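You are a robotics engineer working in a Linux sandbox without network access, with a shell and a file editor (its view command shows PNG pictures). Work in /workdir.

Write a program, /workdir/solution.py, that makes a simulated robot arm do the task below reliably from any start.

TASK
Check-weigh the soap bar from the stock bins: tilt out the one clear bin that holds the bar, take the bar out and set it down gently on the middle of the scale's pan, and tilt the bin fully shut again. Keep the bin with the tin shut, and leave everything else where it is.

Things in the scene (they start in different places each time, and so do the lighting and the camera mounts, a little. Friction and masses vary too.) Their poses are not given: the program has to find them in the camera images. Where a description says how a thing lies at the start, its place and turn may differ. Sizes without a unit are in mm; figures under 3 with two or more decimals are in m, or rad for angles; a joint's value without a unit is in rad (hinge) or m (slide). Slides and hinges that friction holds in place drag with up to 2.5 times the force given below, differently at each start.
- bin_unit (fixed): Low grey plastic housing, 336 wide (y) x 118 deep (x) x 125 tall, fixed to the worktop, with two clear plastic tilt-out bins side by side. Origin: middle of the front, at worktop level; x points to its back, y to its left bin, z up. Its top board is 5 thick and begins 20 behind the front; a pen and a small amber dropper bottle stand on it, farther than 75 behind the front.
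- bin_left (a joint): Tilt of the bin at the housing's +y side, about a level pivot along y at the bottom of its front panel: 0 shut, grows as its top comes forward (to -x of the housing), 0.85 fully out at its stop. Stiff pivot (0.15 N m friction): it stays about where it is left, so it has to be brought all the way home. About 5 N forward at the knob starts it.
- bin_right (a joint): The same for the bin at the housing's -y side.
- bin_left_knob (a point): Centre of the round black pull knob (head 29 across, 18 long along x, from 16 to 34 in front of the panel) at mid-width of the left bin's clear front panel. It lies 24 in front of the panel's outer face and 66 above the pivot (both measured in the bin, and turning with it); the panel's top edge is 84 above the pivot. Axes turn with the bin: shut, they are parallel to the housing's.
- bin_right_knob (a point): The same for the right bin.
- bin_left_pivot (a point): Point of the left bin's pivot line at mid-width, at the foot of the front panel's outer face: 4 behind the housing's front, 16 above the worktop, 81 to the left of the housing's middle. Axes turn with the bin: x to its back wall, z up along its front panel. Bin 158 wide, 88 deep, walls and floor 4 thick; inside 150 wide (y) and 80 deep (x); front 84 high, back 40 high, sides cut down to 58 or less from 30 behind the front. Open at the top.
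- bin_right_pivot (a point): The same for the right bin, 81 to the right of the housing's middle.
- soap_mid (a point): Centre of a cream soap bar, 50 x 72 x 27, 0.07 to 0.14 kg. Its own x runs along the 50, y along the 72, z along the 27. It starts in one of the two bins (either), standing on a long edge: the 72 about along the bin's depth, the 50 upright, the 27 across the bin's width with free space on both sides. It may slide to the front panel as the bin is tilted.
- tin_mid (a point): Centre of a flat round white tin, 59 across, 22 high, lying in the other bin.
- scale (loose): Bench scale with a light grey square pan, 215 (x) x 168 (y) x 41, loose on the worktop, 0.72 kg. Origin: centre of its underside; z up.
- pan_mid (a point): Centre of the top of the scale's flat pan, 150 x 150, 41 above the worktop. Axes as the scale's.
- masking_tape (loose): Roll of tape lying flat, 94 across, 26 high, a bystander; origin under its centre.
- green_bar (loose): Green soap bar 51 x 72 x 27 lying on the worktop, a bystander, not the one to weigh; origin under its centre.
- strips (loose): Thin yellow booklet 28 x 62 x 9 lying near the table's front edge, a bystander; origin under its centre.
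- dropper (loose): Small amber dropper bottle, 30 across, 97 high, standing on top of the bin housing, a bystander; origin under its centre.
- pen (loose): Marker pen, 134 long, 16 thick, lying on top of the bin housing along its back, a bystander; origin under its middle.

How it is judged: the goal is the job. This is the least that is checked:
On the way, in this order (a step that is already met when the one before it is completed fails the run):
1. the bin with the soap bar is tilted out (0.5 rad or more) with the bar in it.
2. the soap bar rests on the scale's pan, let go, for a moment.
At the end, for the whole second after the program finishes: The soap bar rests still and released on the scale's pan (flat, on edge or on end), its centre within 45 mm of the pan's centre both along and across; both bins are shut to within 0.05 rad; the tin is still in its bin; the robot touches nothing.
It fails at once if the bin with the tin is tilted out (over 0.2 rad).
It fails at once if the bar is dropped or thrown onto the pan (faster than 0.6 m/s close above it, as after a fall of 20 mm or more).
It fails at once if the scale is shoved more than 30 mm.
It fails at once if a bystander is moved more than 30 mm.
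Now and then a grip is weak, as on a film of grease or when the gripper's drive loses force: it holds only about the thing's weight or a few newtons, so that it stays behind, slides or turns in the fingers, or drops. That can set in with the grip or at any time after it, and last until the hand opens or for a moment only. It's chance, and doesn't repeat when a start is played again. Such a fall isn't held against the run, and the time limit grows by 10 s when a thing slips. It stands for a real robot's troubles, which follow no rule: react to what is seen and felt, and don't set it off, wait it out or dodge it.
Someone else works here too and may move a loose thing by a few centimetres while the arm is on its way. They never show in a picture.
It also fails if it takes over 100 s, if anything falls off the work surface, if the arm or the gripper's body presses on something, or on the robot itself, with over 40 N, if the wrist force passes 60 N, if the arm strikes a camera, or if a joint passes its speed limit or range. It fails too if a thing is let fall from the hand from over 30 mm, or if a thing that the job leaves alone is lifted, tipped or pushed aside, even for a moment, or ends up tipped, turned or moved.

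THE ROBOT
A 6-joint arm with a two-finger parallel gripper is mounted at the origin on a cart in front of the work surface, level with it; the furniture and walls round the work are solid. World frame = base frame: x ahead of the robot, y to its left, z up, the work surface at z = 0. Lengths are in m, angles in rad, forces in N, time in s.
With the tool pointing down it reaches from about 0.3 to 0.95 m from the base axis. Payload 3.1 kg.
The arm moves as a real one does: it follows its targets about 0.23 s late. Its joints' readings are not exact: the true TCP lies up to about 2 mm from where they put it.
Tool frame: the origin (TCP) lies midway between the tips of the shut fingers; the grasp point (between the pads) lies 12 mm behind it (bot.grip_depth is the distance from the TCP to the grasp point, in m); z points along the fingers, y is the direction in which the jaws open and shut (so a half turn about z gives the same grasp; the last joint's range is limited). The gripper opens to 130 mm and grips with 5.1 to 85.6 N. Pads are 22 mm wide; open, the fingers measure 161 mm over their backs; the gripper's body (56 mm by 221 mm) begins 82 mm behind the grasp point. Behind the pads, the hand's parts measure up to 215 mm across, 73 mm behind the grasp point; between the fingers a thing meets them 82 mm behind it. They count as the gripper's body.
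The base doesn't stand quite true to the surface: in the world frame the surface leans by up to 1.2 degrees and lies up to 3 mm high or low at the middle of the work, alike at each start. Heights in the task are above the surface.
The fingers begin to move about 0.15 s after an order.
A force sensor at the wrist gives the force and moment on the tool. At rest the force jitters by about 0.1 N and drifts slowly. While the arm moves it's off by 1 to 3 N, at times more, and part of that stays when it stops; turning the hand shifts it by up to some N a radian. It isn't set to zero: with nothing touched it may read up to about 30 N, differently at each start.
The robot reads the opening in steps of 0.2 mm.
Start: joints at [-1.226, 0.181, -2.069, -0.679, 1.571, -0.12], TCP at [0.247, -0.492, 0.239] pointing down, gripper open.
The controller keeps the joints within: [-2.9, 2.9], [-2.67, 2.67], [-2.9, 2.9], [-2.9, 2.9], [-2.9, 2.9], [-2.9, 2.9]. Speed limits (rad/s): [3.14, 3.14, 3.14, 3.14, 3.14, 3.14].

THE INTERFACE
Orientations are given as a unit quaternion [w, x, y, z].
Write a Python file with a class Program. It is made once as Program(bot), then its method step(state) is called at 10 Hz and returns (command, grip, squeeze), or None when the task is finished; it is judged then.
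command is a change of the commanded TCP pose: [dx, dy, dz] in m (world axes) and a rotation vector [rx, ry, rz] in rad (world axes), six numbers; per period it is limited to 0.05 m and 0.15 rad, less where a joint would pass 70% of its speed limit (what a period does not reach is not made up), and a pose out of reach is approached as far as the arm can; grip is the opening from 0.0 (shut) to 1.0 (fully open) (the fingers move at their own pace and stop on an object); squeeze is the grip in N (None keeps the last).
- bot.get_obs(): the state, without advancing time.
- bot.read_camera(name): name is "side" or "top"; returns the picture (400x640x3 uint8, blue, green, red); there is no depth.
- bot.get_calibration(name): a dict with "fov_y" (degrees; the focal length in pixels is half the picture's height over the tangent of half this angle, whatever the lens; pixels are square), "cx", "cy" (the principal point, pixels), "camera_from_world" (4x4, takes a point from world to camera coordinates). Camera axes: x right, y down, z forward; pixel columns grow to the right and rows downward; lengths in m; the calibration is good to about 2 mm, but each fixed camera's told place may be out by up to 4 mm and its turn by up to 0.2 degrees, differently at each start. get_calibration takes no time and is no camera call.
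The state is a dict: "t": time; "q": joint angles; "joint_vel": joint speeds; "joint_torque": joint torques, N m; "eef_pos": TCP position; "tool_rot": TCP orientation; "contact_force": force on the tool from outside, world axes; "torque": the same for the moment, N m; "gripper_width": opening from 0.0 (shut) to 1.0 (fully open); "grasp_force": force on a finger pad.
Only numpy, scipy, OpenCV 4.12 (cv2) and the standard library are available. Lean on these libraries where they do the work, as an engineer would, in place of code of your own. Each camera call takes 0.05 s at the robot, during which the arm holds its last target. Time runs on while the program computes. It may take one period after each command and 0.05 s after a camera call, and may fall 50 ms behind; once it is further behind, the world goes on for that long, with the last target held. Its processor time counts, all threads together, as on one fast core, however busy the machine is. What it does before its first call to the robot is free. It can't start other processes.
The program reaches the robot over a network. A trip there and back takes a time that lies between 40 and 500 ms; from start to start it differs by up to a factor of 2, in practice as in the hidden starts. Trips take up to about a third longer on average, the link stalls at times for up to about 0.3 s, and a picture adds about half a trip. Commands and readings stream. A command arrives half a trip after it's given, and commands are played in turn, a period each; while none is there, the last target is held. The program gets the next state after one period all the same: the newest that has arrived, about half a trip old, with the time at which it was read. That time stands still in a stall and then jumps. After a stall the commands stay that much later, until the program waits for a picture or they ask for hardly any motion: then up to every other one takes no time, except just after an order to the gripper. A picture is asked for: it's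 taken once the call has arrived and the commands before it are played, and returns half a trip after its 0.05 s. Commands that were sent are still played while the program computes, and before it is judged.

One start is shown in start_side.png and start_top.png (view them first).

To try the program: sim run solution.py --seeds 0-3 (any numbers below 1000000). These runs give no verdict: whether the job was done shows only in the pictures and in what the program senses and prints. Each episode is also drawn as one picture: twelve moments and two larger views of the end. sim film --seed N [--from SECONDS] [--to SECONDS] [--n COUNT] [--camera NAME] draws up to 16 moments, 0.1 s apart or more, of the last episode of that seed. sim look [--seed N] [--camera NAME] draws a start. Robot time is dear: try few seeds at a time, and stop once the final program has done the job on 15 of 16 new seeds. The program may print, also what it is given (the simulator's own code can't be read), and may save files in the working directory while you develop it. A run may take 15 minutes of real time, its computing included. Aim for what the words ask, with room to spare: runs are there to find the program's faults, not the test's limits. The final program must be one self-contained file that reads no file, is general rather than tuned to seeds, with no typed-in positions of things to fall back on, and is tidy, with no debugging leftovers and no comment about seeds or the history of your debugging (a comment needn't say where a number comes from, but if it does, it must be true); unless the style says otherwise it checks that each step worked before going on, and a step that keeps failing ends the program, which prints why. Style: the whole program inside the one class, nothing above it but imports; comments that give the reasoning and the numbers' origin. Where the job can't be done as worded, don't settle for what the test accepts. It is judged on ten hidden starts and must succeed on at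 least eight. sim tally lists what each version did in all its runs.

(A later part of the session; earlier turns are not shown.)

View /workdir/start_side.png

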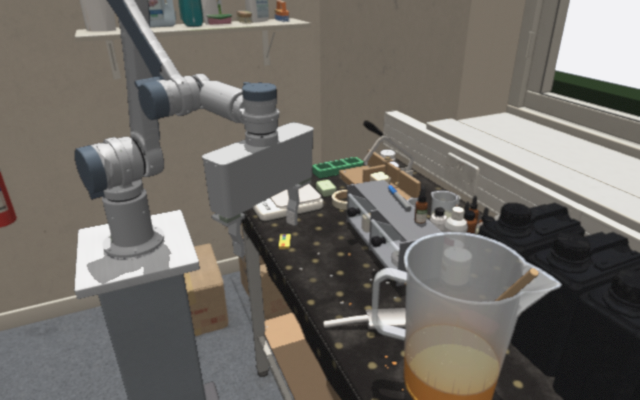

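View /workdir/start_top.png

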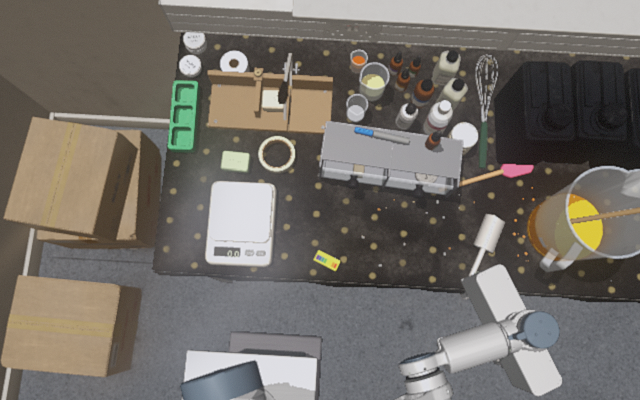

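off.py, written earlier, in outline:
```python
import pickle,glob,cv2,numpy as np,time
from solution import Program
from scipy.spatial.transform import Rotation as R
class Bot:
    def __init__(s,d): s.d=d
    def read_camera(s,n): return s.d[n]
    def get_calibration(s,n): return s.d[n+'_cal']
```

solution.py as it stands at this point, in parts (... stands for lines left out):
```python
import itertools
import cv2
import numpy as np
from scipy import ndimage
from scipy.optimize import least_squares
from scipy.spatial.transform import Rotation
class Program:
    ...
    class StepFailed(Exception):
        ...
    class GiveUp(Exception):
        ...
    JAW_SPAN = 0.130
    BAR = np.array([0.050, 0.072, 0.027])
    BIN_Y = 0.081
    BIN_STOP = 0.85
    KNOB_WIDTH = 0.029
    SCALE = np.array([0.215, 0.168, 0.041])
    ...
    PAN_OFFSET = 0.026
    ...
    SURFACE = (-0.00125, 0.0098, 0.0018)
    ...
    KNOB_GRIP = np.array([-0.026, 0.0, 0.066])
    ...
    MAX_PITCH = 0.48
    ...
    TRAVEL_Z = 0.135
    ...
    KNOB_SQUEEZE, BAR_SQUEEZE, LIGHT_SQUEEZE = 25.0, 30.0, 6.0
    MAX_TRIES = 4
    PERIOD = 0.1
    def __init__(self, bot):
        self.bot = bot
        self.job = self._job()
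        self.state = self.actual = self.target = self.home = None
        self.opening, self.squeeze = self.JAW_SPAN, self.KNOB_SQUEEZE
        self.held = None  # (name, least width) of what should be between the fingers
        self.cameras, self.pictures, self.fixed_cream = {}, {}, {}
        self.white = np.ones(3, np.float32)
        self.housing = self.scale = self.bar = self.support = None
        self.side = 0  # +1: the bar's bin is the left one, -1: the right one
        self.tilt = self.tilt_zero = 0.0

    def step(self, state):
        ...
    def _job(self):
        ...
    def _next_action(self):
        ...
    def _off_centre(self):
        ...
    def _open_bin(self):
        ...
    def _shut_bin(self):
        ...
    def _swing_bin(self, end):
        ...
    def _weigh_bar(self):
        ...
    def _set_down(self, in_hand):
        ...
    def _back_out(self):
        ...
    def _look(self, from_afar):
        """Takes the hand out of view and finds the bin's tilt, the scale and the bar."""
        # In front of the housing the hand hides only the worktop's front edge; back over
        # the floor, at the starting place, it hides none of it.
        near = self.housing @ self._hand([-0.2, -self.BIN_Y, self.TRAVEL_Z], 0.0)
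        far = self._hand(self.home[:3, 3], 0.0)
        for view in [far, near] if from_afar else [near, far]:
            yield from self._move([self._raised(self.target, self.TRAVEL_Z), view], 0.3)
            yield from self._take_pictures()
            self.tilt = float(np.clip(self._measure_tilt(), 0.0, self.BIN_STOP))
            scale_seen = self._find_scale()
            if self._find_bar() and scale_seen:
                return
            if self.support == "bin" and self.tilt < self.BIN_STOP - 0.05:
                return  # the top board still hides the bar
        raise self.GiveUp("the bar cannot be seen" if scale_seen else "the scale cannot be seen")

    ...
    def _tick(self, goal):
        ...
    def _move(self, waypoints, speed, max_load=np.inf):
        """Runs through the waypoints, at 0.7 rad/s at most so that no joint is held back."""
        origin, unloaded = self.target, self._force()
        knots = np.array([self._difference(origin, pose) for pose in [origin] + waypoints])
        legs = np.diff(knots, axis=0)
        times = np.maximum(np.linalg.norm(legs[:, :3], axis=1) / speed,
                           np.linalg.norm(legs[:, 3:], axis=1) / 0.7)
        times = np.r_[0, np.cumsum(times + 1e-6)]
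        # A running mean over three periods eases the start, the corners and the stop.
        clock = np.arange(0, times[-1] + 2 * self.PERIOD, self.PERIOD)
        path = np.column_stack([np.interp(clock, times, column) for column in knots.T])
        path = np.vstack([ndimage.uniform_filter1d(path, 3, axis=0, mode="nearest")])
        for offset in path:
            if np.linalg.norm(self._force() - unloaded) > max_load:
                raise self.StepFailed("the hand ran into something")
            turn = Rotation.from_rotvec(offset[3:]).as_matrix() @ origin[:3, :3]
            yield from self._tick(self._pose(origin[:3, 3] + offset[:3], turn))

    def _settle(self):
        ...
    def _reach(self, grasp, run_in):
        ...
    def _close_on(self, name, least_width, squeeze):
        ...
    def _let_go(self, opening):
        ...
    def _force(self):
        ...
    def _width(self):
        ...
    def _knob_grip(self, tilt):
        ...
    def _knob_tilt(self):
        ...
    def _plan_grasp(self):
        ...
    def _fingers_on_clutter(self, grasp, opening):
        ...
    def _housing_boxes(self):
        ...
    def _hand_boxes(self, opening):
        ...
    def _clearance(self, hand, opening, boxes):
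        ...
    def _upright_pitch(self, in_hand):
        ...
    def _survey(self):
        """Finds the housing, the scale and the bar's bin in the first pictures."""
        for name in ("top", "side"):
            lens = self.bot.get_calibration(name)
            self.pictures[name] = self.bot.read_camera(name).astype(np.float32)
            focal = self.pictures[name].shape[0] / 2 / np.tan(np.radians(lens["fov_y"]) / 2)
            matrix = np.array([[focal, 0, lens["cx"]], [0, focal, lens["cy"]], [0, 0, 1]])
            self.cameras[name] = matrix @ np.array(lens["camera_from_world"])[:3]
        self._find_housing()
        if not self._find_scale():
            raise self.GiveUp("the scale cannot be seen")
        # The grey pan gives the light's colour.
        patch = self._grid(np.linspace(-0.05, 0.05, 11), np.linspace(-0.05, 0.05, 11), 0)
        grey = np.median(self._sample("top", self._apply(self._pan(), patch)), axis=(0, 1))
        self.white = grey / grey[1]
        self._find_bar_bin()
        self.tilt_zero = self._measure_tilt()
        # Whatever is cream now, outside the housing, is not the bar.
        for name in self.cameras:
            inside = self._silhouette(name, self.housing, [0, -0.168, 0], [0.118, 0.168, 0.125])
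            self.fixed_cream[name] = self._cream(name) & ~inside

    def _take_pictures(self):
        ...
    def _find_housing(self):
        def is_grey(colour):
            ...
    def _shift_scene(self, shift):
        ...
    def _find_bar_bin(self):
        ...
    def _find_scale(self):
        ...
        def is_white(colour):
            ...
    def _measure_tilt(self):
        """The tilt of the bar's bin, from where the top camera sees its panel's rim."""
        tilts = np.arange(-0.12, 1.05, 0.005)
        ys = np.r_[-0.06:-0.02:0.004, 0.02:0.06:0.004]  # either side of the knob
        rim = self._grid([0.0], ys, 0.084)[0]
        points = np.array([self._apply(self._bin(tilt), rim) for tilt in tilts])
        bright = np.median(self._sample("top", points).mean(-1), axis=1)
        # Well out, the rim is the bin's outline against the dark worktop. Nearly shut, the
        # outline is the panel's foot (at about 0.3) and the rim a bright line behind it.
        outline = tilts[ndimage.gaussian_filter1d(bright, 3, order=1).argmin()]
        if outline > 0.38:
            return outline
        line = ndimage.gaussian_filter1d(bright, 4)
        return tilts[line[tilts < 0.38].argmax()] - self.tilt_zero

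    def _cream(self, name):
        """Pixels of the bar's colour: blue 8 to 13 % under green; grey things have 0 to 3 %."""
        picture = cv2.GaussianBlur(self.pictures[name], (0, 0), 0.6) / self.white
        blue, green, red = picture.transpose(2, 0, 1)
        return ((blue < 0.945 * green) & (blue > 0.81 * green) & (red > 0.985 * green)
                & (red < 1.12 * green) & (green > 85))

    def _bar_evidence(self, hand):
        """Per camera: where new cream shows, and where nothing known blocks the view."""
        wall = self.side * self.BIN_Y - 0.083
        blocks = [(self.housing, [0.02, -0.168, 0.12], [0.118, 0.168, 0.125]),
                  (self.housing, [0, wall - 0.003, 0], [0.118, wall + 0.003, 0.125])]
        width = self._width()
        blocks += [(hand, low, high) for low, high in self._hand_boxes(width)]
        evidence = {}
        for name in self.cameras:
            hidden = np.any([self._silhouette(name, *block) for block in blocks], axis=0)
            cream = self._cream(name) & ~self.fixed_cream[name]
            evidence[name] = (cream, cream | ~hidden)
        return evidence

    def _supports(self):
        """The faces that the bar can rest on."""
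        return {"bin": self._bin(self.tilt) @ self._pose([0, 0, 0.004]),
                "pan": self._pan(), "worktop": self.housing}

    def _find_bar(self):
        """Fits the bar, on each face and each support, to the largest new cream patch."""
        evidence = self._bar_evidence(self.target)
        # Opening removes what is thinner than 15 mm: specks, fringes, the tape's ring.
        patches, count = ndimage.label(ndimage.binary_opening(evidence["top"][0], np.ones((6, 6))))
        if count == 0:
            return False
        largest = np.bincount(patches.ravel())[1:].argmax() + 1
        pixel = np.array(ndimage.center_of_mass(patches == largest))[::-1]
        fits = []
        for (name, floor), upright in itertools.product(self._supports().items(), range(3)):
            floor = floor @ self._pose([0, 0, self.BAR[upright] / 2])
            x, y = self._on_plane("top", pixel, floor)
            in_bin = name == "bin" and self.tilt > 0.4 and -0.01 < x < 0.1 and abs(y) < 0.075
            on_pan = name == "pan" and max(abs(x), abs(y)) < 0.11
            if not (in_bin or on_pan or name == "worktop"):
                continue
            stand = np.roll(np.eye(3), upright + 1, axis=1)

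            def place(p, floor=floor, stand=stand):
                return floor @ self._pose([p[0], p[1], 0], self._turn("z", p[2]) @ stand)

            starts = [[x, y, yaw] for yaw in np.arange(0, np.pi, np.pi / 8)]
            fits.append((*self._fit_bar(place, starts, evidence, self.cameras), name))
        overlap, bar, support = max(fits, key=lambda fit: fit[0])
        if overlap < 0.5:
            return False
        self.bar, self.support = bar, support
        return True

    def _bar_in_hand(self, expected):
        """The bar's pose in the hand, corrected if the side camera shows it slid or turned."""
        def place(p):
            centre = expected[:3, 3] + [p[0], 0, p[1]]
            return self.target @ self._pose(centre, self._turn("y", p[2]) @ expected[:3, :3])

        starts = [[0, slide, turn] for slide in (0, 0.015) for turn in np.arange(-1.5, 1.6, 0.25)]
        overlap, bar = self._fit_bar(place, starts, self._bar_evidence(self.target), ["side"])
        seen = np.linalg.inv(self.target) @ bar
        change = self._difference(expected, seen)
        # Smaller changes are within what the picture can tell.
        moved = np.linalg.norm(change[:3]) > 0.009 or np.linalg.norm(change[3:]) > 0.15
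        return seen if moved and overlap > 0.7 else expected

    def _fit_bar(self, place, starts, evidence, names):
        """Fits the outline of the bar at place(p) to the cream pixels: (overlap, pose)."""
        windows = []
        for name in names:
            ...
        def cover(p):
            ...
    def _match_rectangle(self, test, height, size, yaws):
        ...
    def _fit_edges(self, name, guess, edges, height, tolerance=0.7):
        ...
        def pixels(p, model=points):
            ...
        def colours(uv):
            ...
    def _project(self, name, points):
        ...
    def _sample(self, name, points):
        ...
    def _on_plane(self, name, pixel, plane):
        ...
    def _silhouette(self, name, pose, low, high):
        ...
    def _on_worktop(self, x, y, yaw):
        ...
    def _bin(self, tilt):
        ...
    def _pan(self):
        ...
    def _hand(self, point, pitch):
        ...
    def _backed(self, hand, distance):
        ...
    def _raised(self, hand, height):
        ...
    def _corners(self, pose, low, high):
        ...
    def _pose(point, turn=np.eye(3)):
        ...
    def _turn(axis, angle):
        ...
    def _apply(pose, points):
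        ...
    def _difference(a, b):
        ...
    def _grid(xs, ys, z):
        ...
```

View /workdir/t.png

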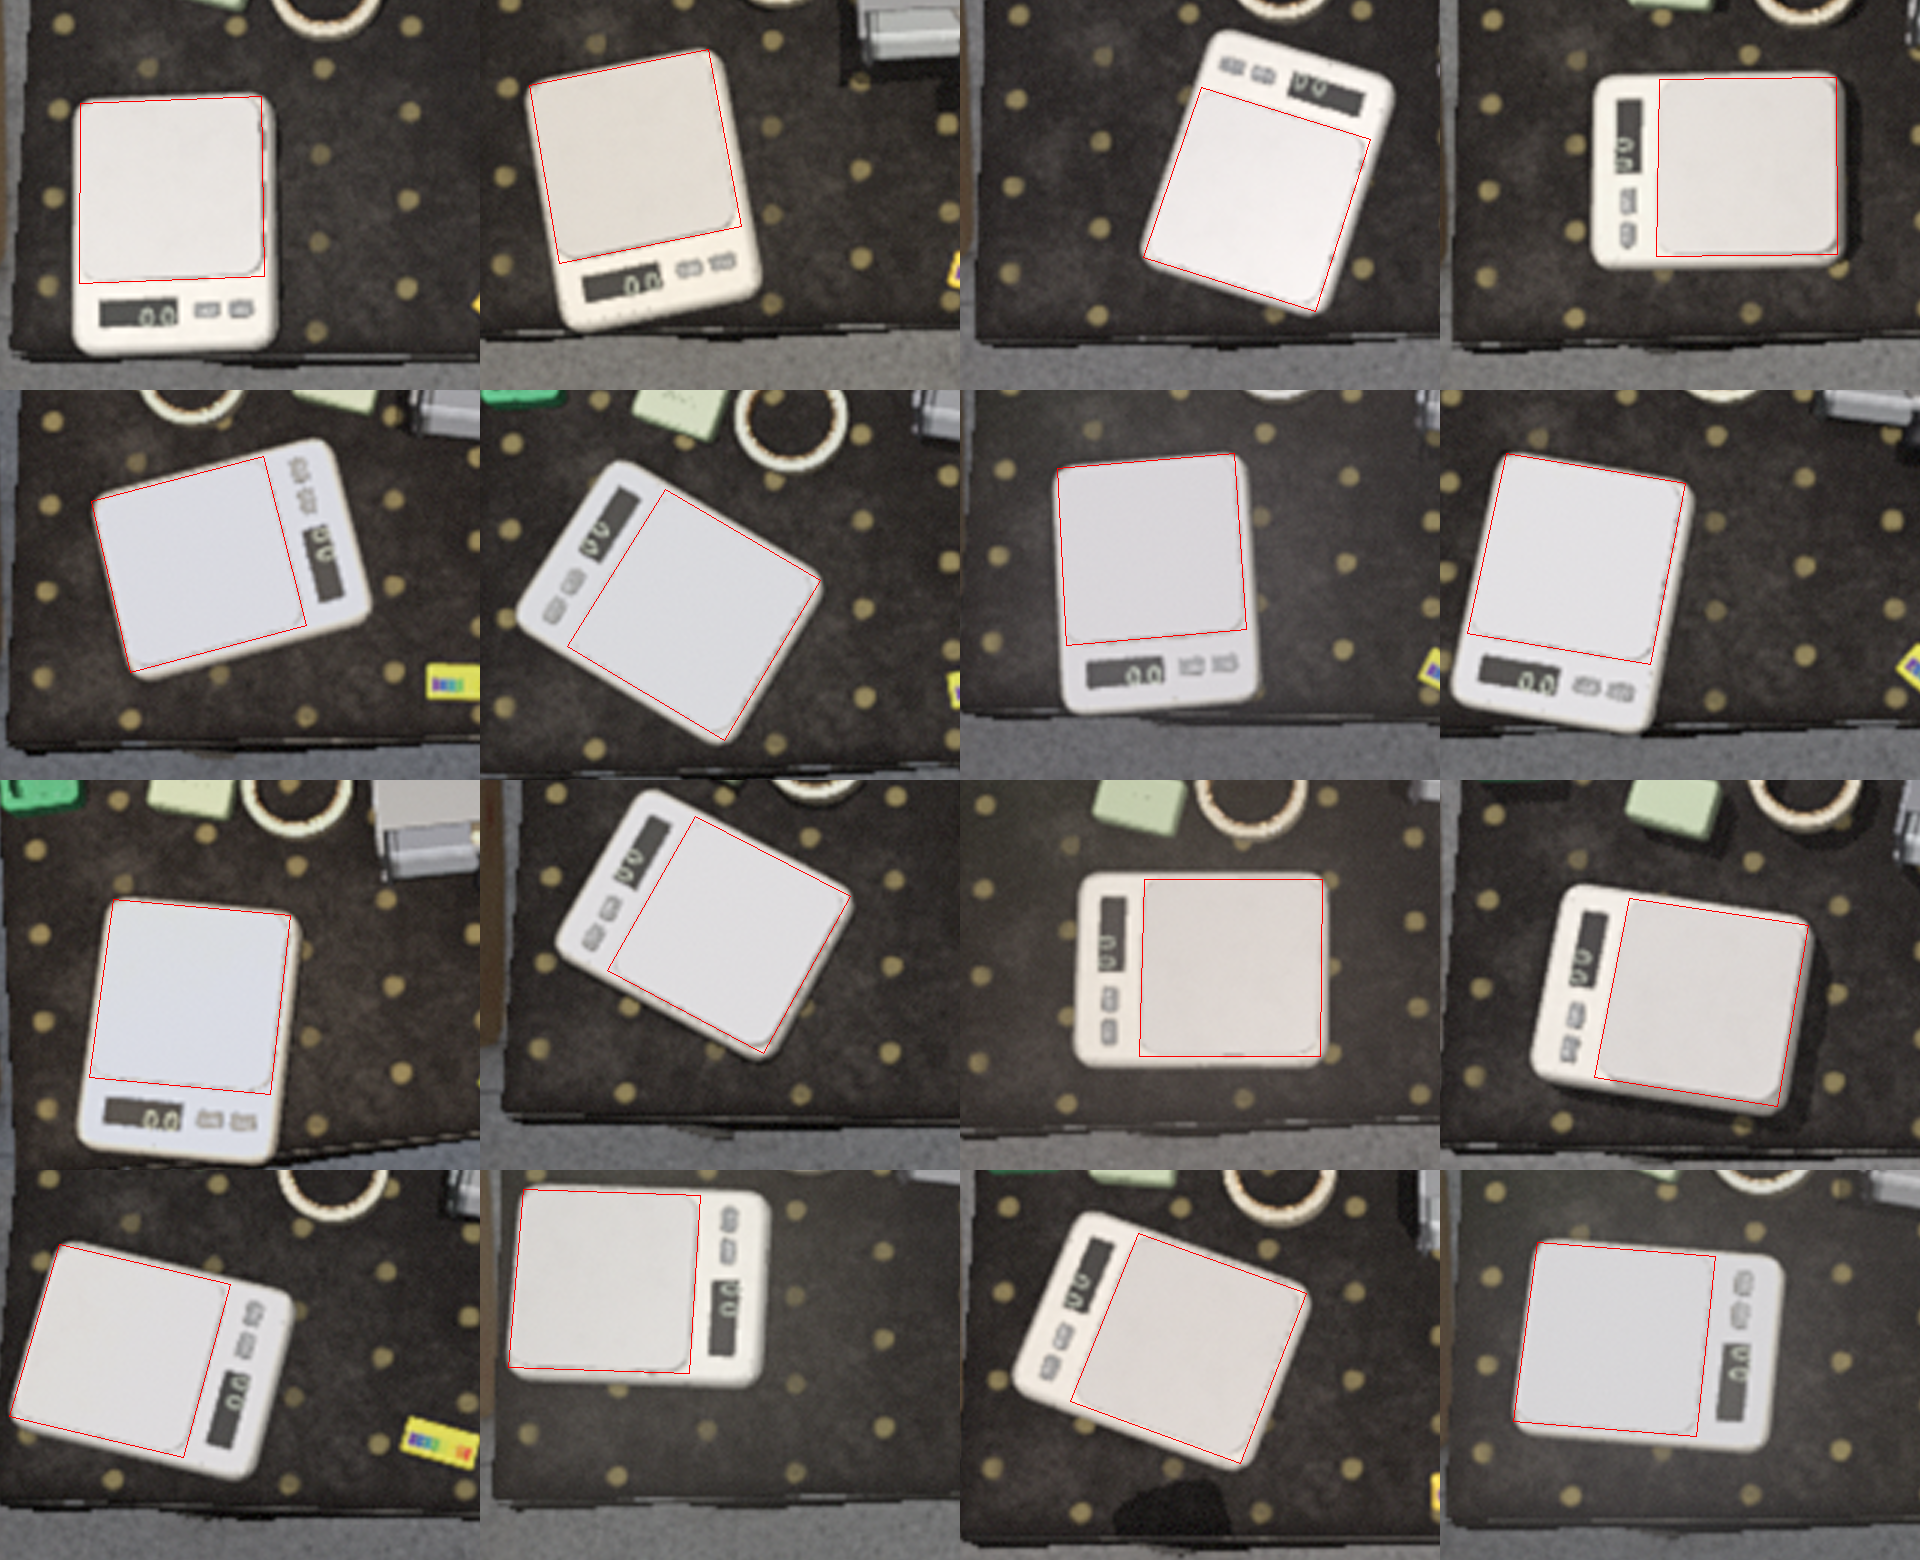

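```bash
cd /workdir; python3 - <<'E'
s=open('solution.py').read()
s=s.replace('''        # Whatever is cream now, outside the housing, is not the bar.
''','''        # Any broad patch that is cream now, outside the housing, is not the bar.
''').replace('''            self.fixed_cream[name] = self._cream(name) & ~inside
''','''            broad = ndimage.binary_opening(self._cream(name) & ~inside, np.ones((4, 4)))
            self.fixed_cream[name] = ndimage.binary_dilation(broad)
''').replace('''            cream = self._cream(name) & ~self.fixed_cream[name]
            evidence[name] = (cream, cream | ~hidden)
''','''            cream = self._cream(name)
            # The bar covers under 1000 pixels; a far larger patch is the beige wall.
            patches, _ = ndimage.label(cream)
            ignored = self.fixed_cream[name] | (cream & (np.bincount(patches.ravel()) > 2000)[patches])
            evidence[name] = (cream & ~ignored, (cream | ~hidden) & ~ignored)
''').replace("            return outline\n","            return outline - 0.025  # at the stop, the outline reads this much too far out\n")
s=s.replace("path = np.vstack([ndimage.uniform_filter1d(path, 3, axis=0, mode=\"nearest\")])\n        for offset in path:","for offset in ndimage.uniform_filter1d(path, 3, axis=0, mode=\"nearest\"):")
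open('solution.py','w').write(s)
E
python3 off.py | tail -9
cat > dev.py <<'E'
import sys,os,pickle,time; sys.path.insert(0,'/workdir')
import numpy as np, importlib, solution
importlib.reload(solution)
Base=solution.Program
class Program(Base):
    def __init__(s,bot):
        super().__init__(bot); s.log=[]; s.snaps=[]; s.ov=[]
    def step(s,st):
        try: c=super().step(st)
        except Exception:
            s.dump(); raise
        s.log.append((dict(st),s.target,s.actual,s.held,s.opening))
        if c is None: s.dump()
        return c
    def dump(s):
        n='/workdir/data/dev_%d.pkl'%time.time_ns(); pickle.dump((s.log,s.snaps),open(n,'wb')); print(n)
    def snap(s,tag,bar):
        d={k:getattr(s,k) for k in('target','housing','scale','tilt','tilt_zero','side','white','support','state','fixed_cream')}
        d.update(bar=bar,cameras=dict(s.cameras),pictures={k:v.astype('u1') for k,v in s.pictures.items()});s.snaps.append((tag,d))
    def _survey(s):
        super()._survey(); s.snap('start',None); print('side',s.side,'pan',s._pan()[:2,3].round(3))
    def _fit_bar(s,*a):
        r=super()._fit_bar(*a); s.ov.append(round(r[0],2)); s.last=r[1]; return r
    def _find_bar(s):
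        s.ov=[];r=super()._find_bar(); s.snap('look',s.bar if r else None)
        print('%.1f look tilt %.3f'%(s.state['t'],s._measure_tilt()),r,s.support,(np.linalg.inv(s._supports()[s.support])@s.bar)[:3,3].round(3) if r else '',*s.ov,'pan',s._pan()[:2,3].round(3)); return r
    def _bar_in_hand(s,e):
        s.ov=[];r=super()._bar_in_hand(e); s.snap('held',s.last)
        print('%.1f held'%s.state['t'],r is e,*s.ov,s._difference(e,np.linalg.inv(s.target)@s.last).round(3)[[0,2,4]],'pan',s._pan()[:2,3].round(3)); return r
    def _shift_scene(s,d):
        print('   shift %.1f'%(d[1]*1000)); super()._shift_scene(d)
    def _let_go(s,o):
        if s.held and s.held[0]=='knob': print('   %.1f knob at %.3f'%(s.state['t'],s._knob_tilt()))
        else: print('   %.1f let go z %.4f'%(s.state['t'],s.actual[2,3]-s._pan()[2,3]))
        yield from super()._let_go(o)
E
sim run dev.py --seeds 1-4
```

```text
[ 0.5699 -0.2455] 1 [0.0938 0.0257] -0.015 [0.4817 0.1237 0.0447] [1.0088 1.     1.0068] 0.37
open 0.8550000000000009 True True bin [ 0.      0.9998 -0.0211  0.0433  0.      0.0211  0.9998  0.0096  1.     -0.     -0.      0.025 ] 0.32743979099999976
[ 0.9209  0.0211 -0.3893  0.0433  0.0195 -0.9998 -0.0082  0.0096 -0.3894  0.     -0.9211  0.027 ] 0.082 0.3294197830000005
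held True True -0.40000000000000013
hover False True -0.40000000000000013
placed 0.8550000000000009 True True pan [-0.     -0.9696 -0.2446 -0.0152  0.      0.2446 -0.9696  0.019   1.     -0.     -0.      0.025 ] 0.2732412049999997
[ 0.9696 -0.2446  0.     -0.0152 -0.2446 -0.9696 -0.      0.019   0.     -0.     -1.      0.027 ] 0.082 0.2749737400000001
shut 0.0 True True pan [-0.     -0.9711 -0.2389 -0.0152  0.      0.2389 -0.9711  0.0189  1.      0.     -0.      0.025 ] 0.26640742800000083
[ 0.9711 -0.2389  0.     -0.0152 -0.2389 -0.9711 -0.      0.0189  0.     -0.     -1.      0.027 ] 0.082 0.2681476059999994
seed 1: ran (47.11 s, 0.47 s of it while the program computed)
  peaks (forces smoothed over 0.04 s; joint_speed as a share of its limit): {'wrist_N': 23.67, 'joint_speed': 0.32}
  printed:
    side -1 pan [0.479 0.124]
       shift -3.3
       10.3 knob at 0.849
    14.1 look tilt 0.850 True bin [ 0.042 -0.011  0.025] 0.88 0.67 0.64 0.37 0.5 0.28 pan [0.479 0.12 ]
    22.3 held True 0.92 [-0.003 -0.004  0.009] pan [0.479 0.12 ]
       29.1 let go z 0.0236
    33.7 look tilt 0.850 True worktop [-0.067  0.366  0.025] 0.88 0.7 0.6 0.93 0.68 0.62 pan [0.479 0.12 ]
       shift -0.0
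       42.1 knob at -0.004
    45.5 look tilt 0.000 True worktop [-0.067  0.366  0.025] 0.88 0.7 0.6 0.93 0.67 0.62 pan [0.479 0.12 ]
    Giving up: there is no room for the hand where the bar lies.
    /workdir/data/dev_1799215039432941839.pkl
seed 2: ran (45.93 s, 0.6 s of it while the program computed)
  peaks (forces smoothed over 0.04 s; joint_speed as a share of its limit): {'wrist_N': 27.69, 'joint_speed': 0.35}
  printed:
    side -1 pan [0.479 0.012]
       shift -1.6
       9.8 knob at 0.840
    13.5 look tilt 0.860 True bin [0.042 0.006 0.025] 0.91 0.69 0.65 0.41 0.53 0.3 pan [0.478 0.01 ]
    21.7 held True 0.92 [-0.004 -0.003  0.007] pan [0.478 0.01 ]
       28.1 let go z 0.0227
    32.4 look tilt 0.860 True worktop [-0.124  0.29   0.025] 0.85 0.69 0.55 0.89 0.7 0.57 pan [0.478 0.01 ]
       shift 0.1
       40.8 knob at 0.001
    44.3 look tilt 0.000 True worktop [-0.124  0.29   0.025] 0.84 0.69 0.55 0.88 0.7 0.56 pan [0.478 0.01 ]
    Giving up: there is no room for the hand where the bar lies.
    /workdir/data/dev_1799215035845522945.pkl
seed 3: ran (44.63 s, 0.42 s of it while the program computed)
  peaks (forces smoothed over 0.04 s; joint_speed as a share of its limit): {'wrist_N': 30.8, 'joint_speed': 0.31}
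  printed:
    side -1 pan [0.449 0.02 ]
       shift 2.9
       9.7 knob at 0.848
    13.2 look tilt 0.860 True bin [ 0.042 -0.008  0.025] 0.88 0.67 0.62 0.36 0.49 0.27 pan [0.449 0.023]
    21.2 held True 0.92 [-0.003 -0.004 -0.001] pan [0.449 0.023]
       27.6 let go z 0.0236
    31.8 look tilt 0.860 True pan [0.003 0.002 0.025] 0.82 0.68 0.56 0.8 0.66 0.54 pan [0.449 0.023]
       shift 0.3
       39.9 knob at -0.004
    43.0 look tilt 0.000 True worktop [-0.109  0.321  0.025] 0.79 0.7 0.55 0.79 0.66 0.53 pan [0.449 0.023]
    Giving up: there is no room for the hand where the bar lies.
    /workdir/data/dev_1799215034800900092.pkl
seed 4: ran (34.58 s, 0.2 s of it while the program computed)
  peaks (forces smoothed over 0.04 s; joint_speed as a share of its limit): {'wrist_N': 17.83, 'joint_speed': 0.36}
  printed:
    side -1 pan [0.461 0.073]
       shift 0.7
       9.7 knob at 0.869
    13.4 look tilt 0.850 True bin [0.041 0.003 0.025] 0.93 0.7 0.65 0.42 0.53 0.32 pan [0.461 0.074]
    21.2 held True 0.81 [-0.001 -0.001  0.033] pan [0.461 0.074]
       26.9 let go z 0.0269
    31.0 look tilt 0.855 False bin  pan [0.461 0.074]
    33.1 look tilt 0.855 False bin  pan [0.461 0.074]
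    Giving up: the bar cannot be seen.
    /workdir/data/dev_1799215015751987054.pkl
seed 1 drawn, picture: /workdir/pics/film_22_1.png
seed 2 drawn, picture: /workdir/pics/film_22_2.png
seed 3 drawn, picture: /workdir/pics/film_22_3.png
seed 4 drawn, picture: /workdir/pics/film_22_4.png
4 run
```

```bash
cd /workdir; cat > show.py <<'E'
import sys,pickle,glob,cv2,numpy as np
from solution import Program
from off import Bot,draw
def load(d):
    p=Program(Bot(None));p.__dict__.update(d);p.pictures={k:v.astype('f4') for k,v in d['pictures'].items()};return p
def tile(p,c=None):
    c=(p.bar if p.bar is not None else p._pan())[:3,3] if c is None else c
    ev=p._bar_evidence(p.target);o=[]
    for n in('top','side'):
        u,v=p._project(n,c).astype(int);sl=(v-35,v+35,u-35,u+35)
        o.append(draw(p,n,[(p.bar,-p.BAR/2,p.BAR/2)] if p.bar is not None else [],sl))
        m=np.where(ev[n][1],ev[n][0]*255,100).astype('u1')[sl[0]:sl[1],sl[2]:sl[3]]
        o.append(cv2.cvtColor(cv2.resize(m,None,fx=3,fy=3,interpolation=0),8))
    return np.hstack(o)
if __name__=='__main__':
    T=[]
    for f in sorted(glob.glob('data/dev_*'))[-int(sys.argv[1]):]:
        for tag,d in pickle.load(open(f,'rb'))[1][1:]:
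            t=tile(load(d));cv2.putText(t,f[-10:-4]+' %.0f'%d['state']['t'],(2,12),0,.45,(0,255,0));T.append(t)
    if len(T)%2:T.append(0*T[0])
    cv2.imwrite('t.png',np.vstack([np.hstack(T[i:i+2]) for i in range(0,len(T),2)]))
E
python3 show.py 4
```

View /workdir/t.png

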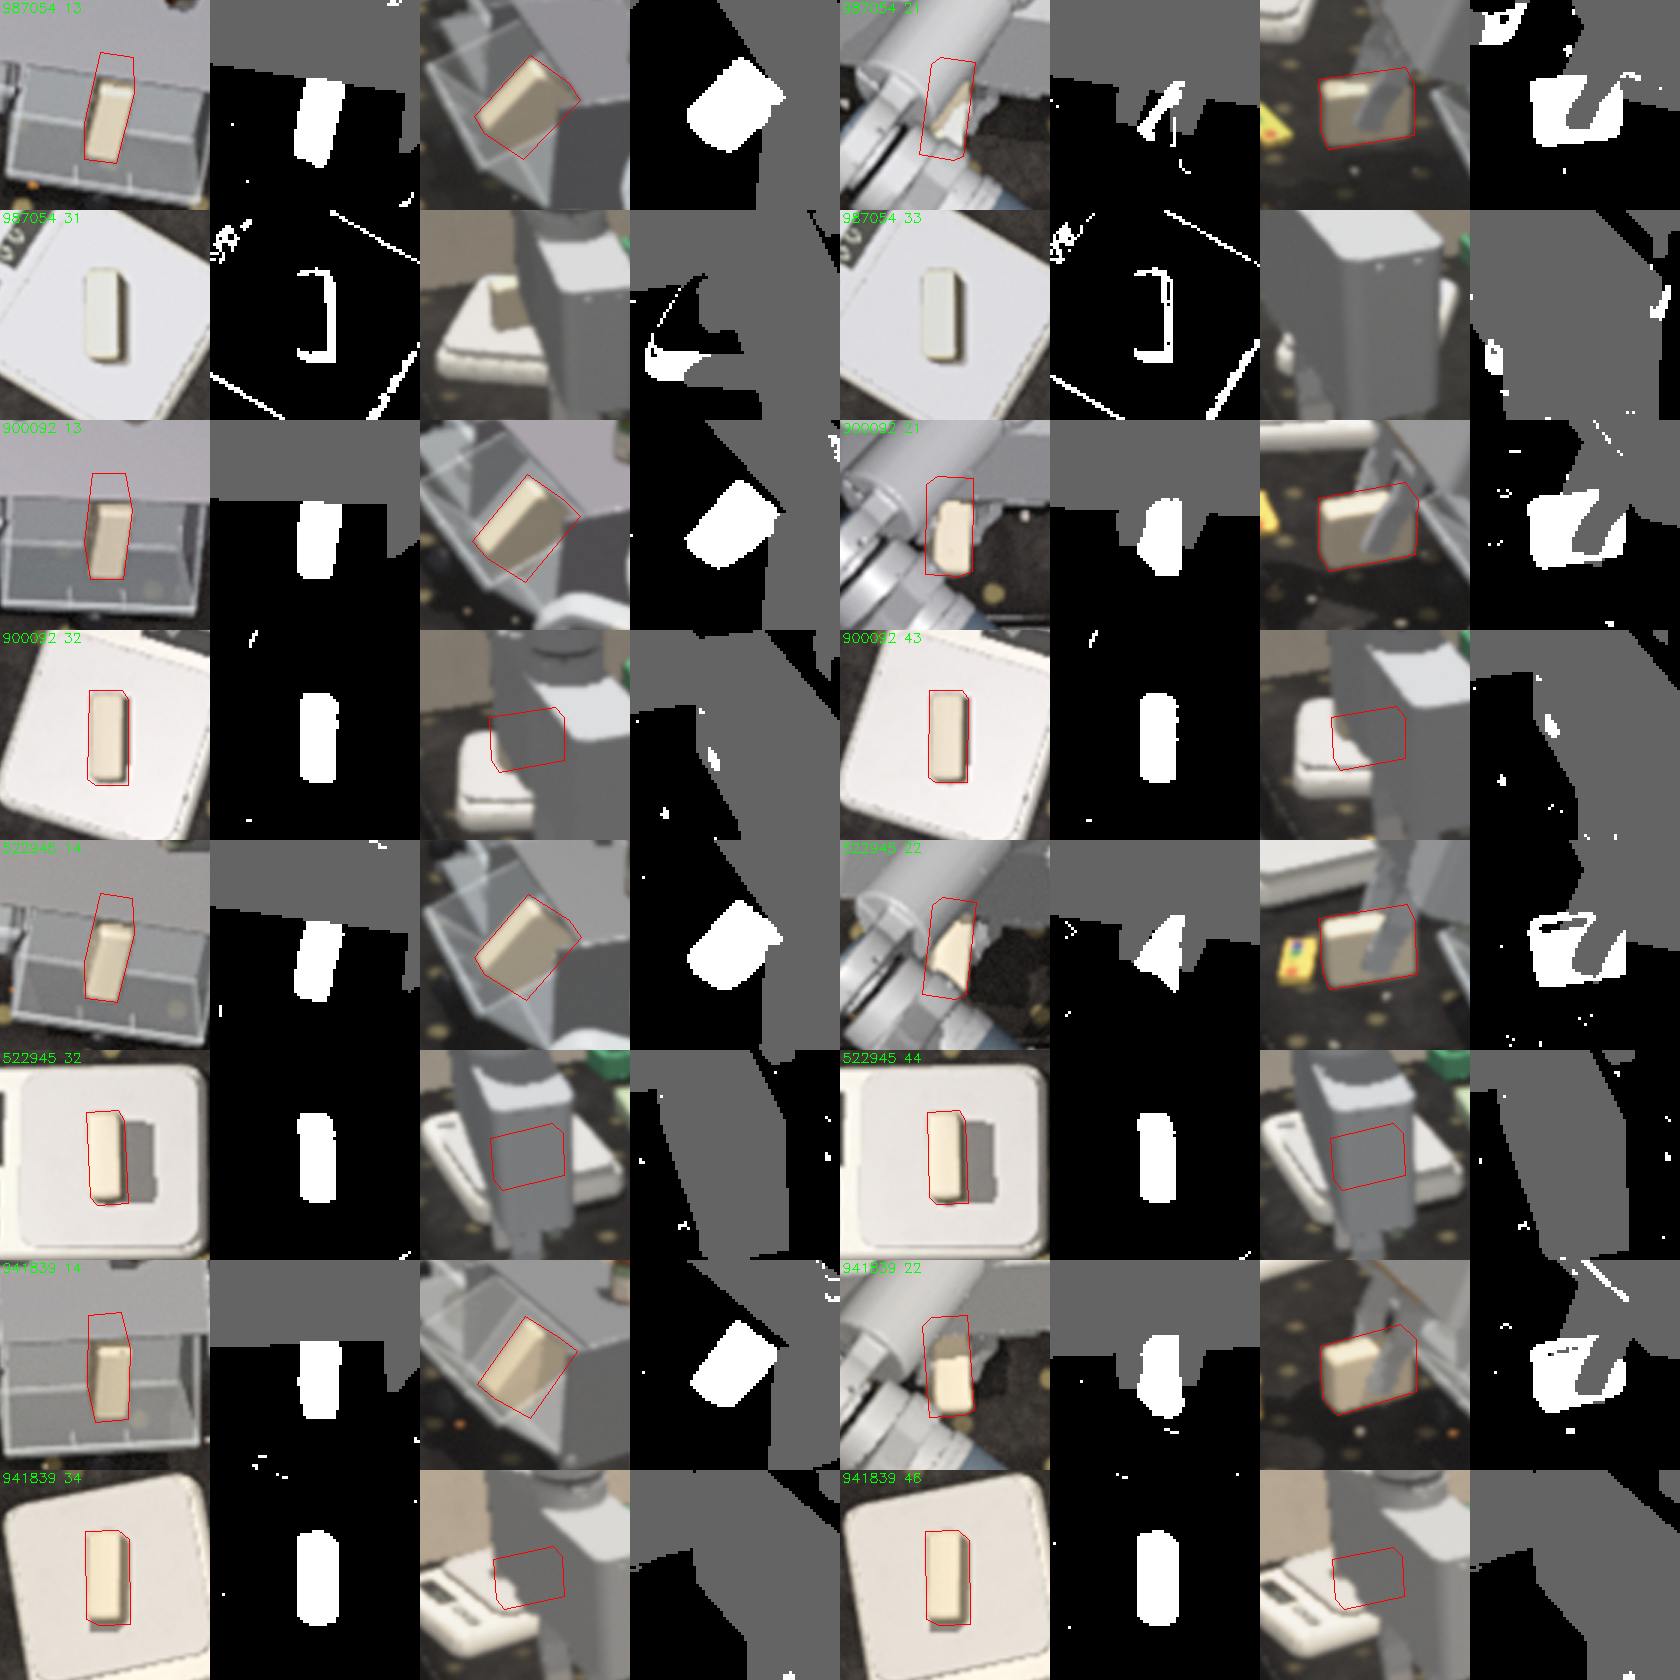

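```bash
cd /workdir; python3 - <<'E'
s=open('solution.py').read()
a=s.index("    def _cream(self, name):");b=s.index("    def _bar_evidence")
s=s[:a]+'''    def _cream(self, name):
        """Pixels of the bar's colour: blue 8 to 13 % under green; grey things have 0 to 3 %."""
        picture = cv2.GaussianBlur(self.pictures[name], (0, 0), 0.6) / self.white
        blue, green, red = picture.transpose(2, 0, 1)
        # In strong light the bar's top is overexposed and pales towards the pan's white.
        # On the plain pan a faint tinge is then enough, and anywhere the glare enclosed by
        # a bar-sized cream rim counts as well.
        glare = green > 0.93
        pan = self._silhouette(name, self._pan(), [-0.068, -0.068, 0], [0.068, 0.068, 0])
        cream = ((blue < np.where(glare & pan, 0.975, 0.945) * green) & (blue > 0.81 * green)
                 & (red > 0.985 * green) & (red < 1.12 * green) & (green > 0.37))
        rims, _ = cv2.findContours(cream.astype(np.uint8), cv2.RETR_LIST, cv2.CHAIN_APPROX_SIMPLE)
        enclosed = np.zeros(cream.shape, np.uint8)
        for hull in map(cv2.convexHull, rims):
            if 100 < cv2.contourArea(hull) < 1200:
                cv2.fillConvexPoly(enclosed, hull, 1)
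        return cream | (glare & enclosed.astype(bool))

'''+s[b:]
s=s.replace('''        # The grey pan gives the light's colour.
''','''        # The grey pan gives the light's colour and strength.
''').replace('''        grey = np.median(self._sample("top", self._apply(self._pan(), patch)), axis=(0, 1))
        self.white = grey / grey[1]
''','''        self.white = np.median(self._sample("top", self._apply(self._pan(), patch)), axis=(0, 1))
''').replace("        self.white = np.ones(3, np.float32)\n        self.housing","        self.white = self.housing")
a=s.index("    def _find_bar(self):");b=s.index("    def _bar_in_hand")
s=s[:a]+'''    def _find_bar(self):
        """Fits the bar, on each face and each support, to the largest new cream patches."""
        evidence = self._bar_evidence(self.target)
        # Opening removes what is thinner than 15 mm: specks, fringes, the tape's ring.
        patches, _ = ndimage.label(ndimage.binary_opening(evidence["top"][0], np.ones((6, 6))))
        sizes = np.bincount(patches.ravel())[1:]
        pixels = [np.argwhere(patches == index + 1).mean(0)[::-1]
                  for index in np.argsort(-sizes)[:2] if sizes[index] > 80]
        fits = []
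        for pixel, (name, floor), upright in itertools.product(
                pixels, self._supports().items(), range(3)):
            floor = floor @ self._pose([0, 0, self.BAR[upright] / 2])
            x, y = self._on_plane("top", pixel, floor)
            if not self._can_rest(name, self._apply(floor, np.array([x, y, 0]))):
                continue
            stand = np.roll(np.eye(3), upright + 1, axis=1)

            def place(p, floor=floor, stand=stand):
                return floor @ self._pose([p[0], p[1], 0], self._turn("z", p[2]) @ stand)

            starts = [[x, y, yaw] for yaw in np.arange(0, np.pi, np.pi / 8)]
            fits.append((*self._fit_bar(place, starts, evidence, self.cameras), name))
        overlap, bar, support = max(fits, key=lambda fit: fit[0], default=(0, None, None))
        if overlap < 0.5:
            return False
        self.bar, self.support = bar, support
        return True

    def _can_rest(self, support, centre):
        """Whether a bar with its centre there can be resting on that support."""
        def local(pose):
            return self._apply(np.linalg.inv(pose), centre)

        if support == "bin":
            x, y, _ = local(self._bin(self.tilt))
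            return self.tilt > 0.4 and -0.01 < x < 0.1 and abs(y) < 0.075
        over_scale = np.all(np.abs(local(self.scale)[:2]) < self.SCALE[:2] / 2)
        if support == "pan":
            return over_scale
        x, y, _ = local(self.housing)
        return not over_scale and not (0 < x < 0.118 and abs(y) < 0.168)

'''+s[b:]
s=s.replace('''        # In front of the housing the hand hides only the worktop's front edge; back over
        # the floor, at the starting place, it hides none of it.
''','''        # In front of the housing the hand hides only a strip of the worktop from above;
        # over the floor, a little behind its starting place, it is out of both cameras' way.
''').replace("self._hand(self.home[:3, 3], 0.0)","self._hand(self.home[:3, 3] - [0.09, 0, 0], 0.0)")
open('solution.py','w').write(s)
E
cat > re.py <<'E'
E
rm re.py; cat > redo.py <<'E'
import sys,time
from show import *
T=[]
for f in sorted(glob.glob('data/dev_*'))[-int(sys.argv[1]):]:
    S=pickle.load(open(f,'rb'))[1]
    p=load(S[0][1]);patch=p._grid(np.linspace(-.05,.05,11),np.linspace(-.05,.05,11),0)
    w=p.white=np.median(p._sample('top',p._apply(p._pan(),patch)),axis=(0,1))
    for tag,d in S[1:]:
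        p=load(d);p.white=w
        if tag=='look':
            t=time.process_time();r=p._find_bar();print(f[-10:],w,r,p.support,round(time.process_time()-t,2),p._off_centre() if r else'');T.append(tile(p))
if len(T)%2:T.append(0*T[0])
cv2.imwrite('t.png',np.vstack([np.hstack(T[i:i+2]) for i in range(0,len(T),2)]))
E
python3 redo.py 4
cat > fp.py <<'E'
import sys,pickle,glob,cv2,numpy as np
fs=sorted(glob.glob('data/dev_*'))[-int(sys.argv[1]):];im=np.full((160*len(fs),1600,3),255,'u1')
for i,f in enumerate(fs):
    L=pickle.load(open(f,'rb'))[0];t=np.array([l[0]['t'] for l in L]);F=np.array([l[0]['contact_force'] for l in L]);F-=F[0]
    Q=np.array([l[0]['q'] for l in L]);print(f[-10:],Q.min(0).round(2),Q.max(0).round(2))
    for y,c in((F[:,0],(0,0,255)),(F[:,1],(0,160,0)),(F[:,2],(255,0,0)),(np.array([l[0]['gripper_width']*40-30 for l in L]),(0,0,0)),(np.array([l[0]['grasp_force'] for l in L]),(180,180,180))):
        cv2.polylines(im,[np.c_[t*1600/max(t[-1],60),160*i+85-y*2.4].astype('i4')],False,c)
    cv2.putText(im,f[-10:-4],(0,160*i+15),0,.5,0)
cv2.imwrite('f.png',im)
E
python3 fp.py 4
```

View /workdir/t.png

View /workdir/f.png

```text
987054.pkl [221.0205 217.5625 217.1846] False bin 0.2 
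987054.pkl [221.0205 217.5625 217.1846] True worktop 0.14 0.3401346031751089
987054.pkl [221.0205 217.5625 217.1846] True pan 0.16 0.0007163892114340647
900092.pkl [235.     236.5566 241.    ] True bin 0.12 0.4227841511383843
900092.pkl [235.     236.5566 241.    ] True pan 0.09 0.0034367165721697845
900092.pkl [235.     236.5566 241.    ] True pan 0.1 0.0035887073117478086
522945.pkl [217.1172 222.2812 227.3164] True bin 0.24 0.38645834317326333
522945.pkl [217.1172 222.2812 227.3164] True pan 0.1 0.002318796269571322
522945.pkl [217.1172 222.2812 227.3164] True pan 0.08 0.0025267330723629062
941839.pkl [208.75   218.2363 225.0938] True bin 0.2 0.4584633496789543
941839.pkl [208.75   218.2363 225.0938] True pan 0.16 0.001563497826118898
941839.pkl [208.75   218.2363 225.0938] True pan 0.16 0.0016208448450138913
987054.pkl [-1.23  0.18 -2.45 -2.22  1.39 -1.23] [ 0.01  0.99 -1.96 -0.49  1.89  0.01]
900092.pkl [-1.23  0.18 -2.41 -2.06  1.32 -0.91] [-0.08  0.93 -1.96 -0.51  1.98 -0.08]
522945.pkl [-1.23  0.18 -2.47 -2.23  1.37 -0.75] [-0.1   0.98 -1.98 -0.48  1.93 -0.09]
941839.pkl [-1.23  0.18 -2.45 -2.16  1.32 -0.9 ] [ 0.09  0.96 -2.   -0.47  2.    0.09]
```

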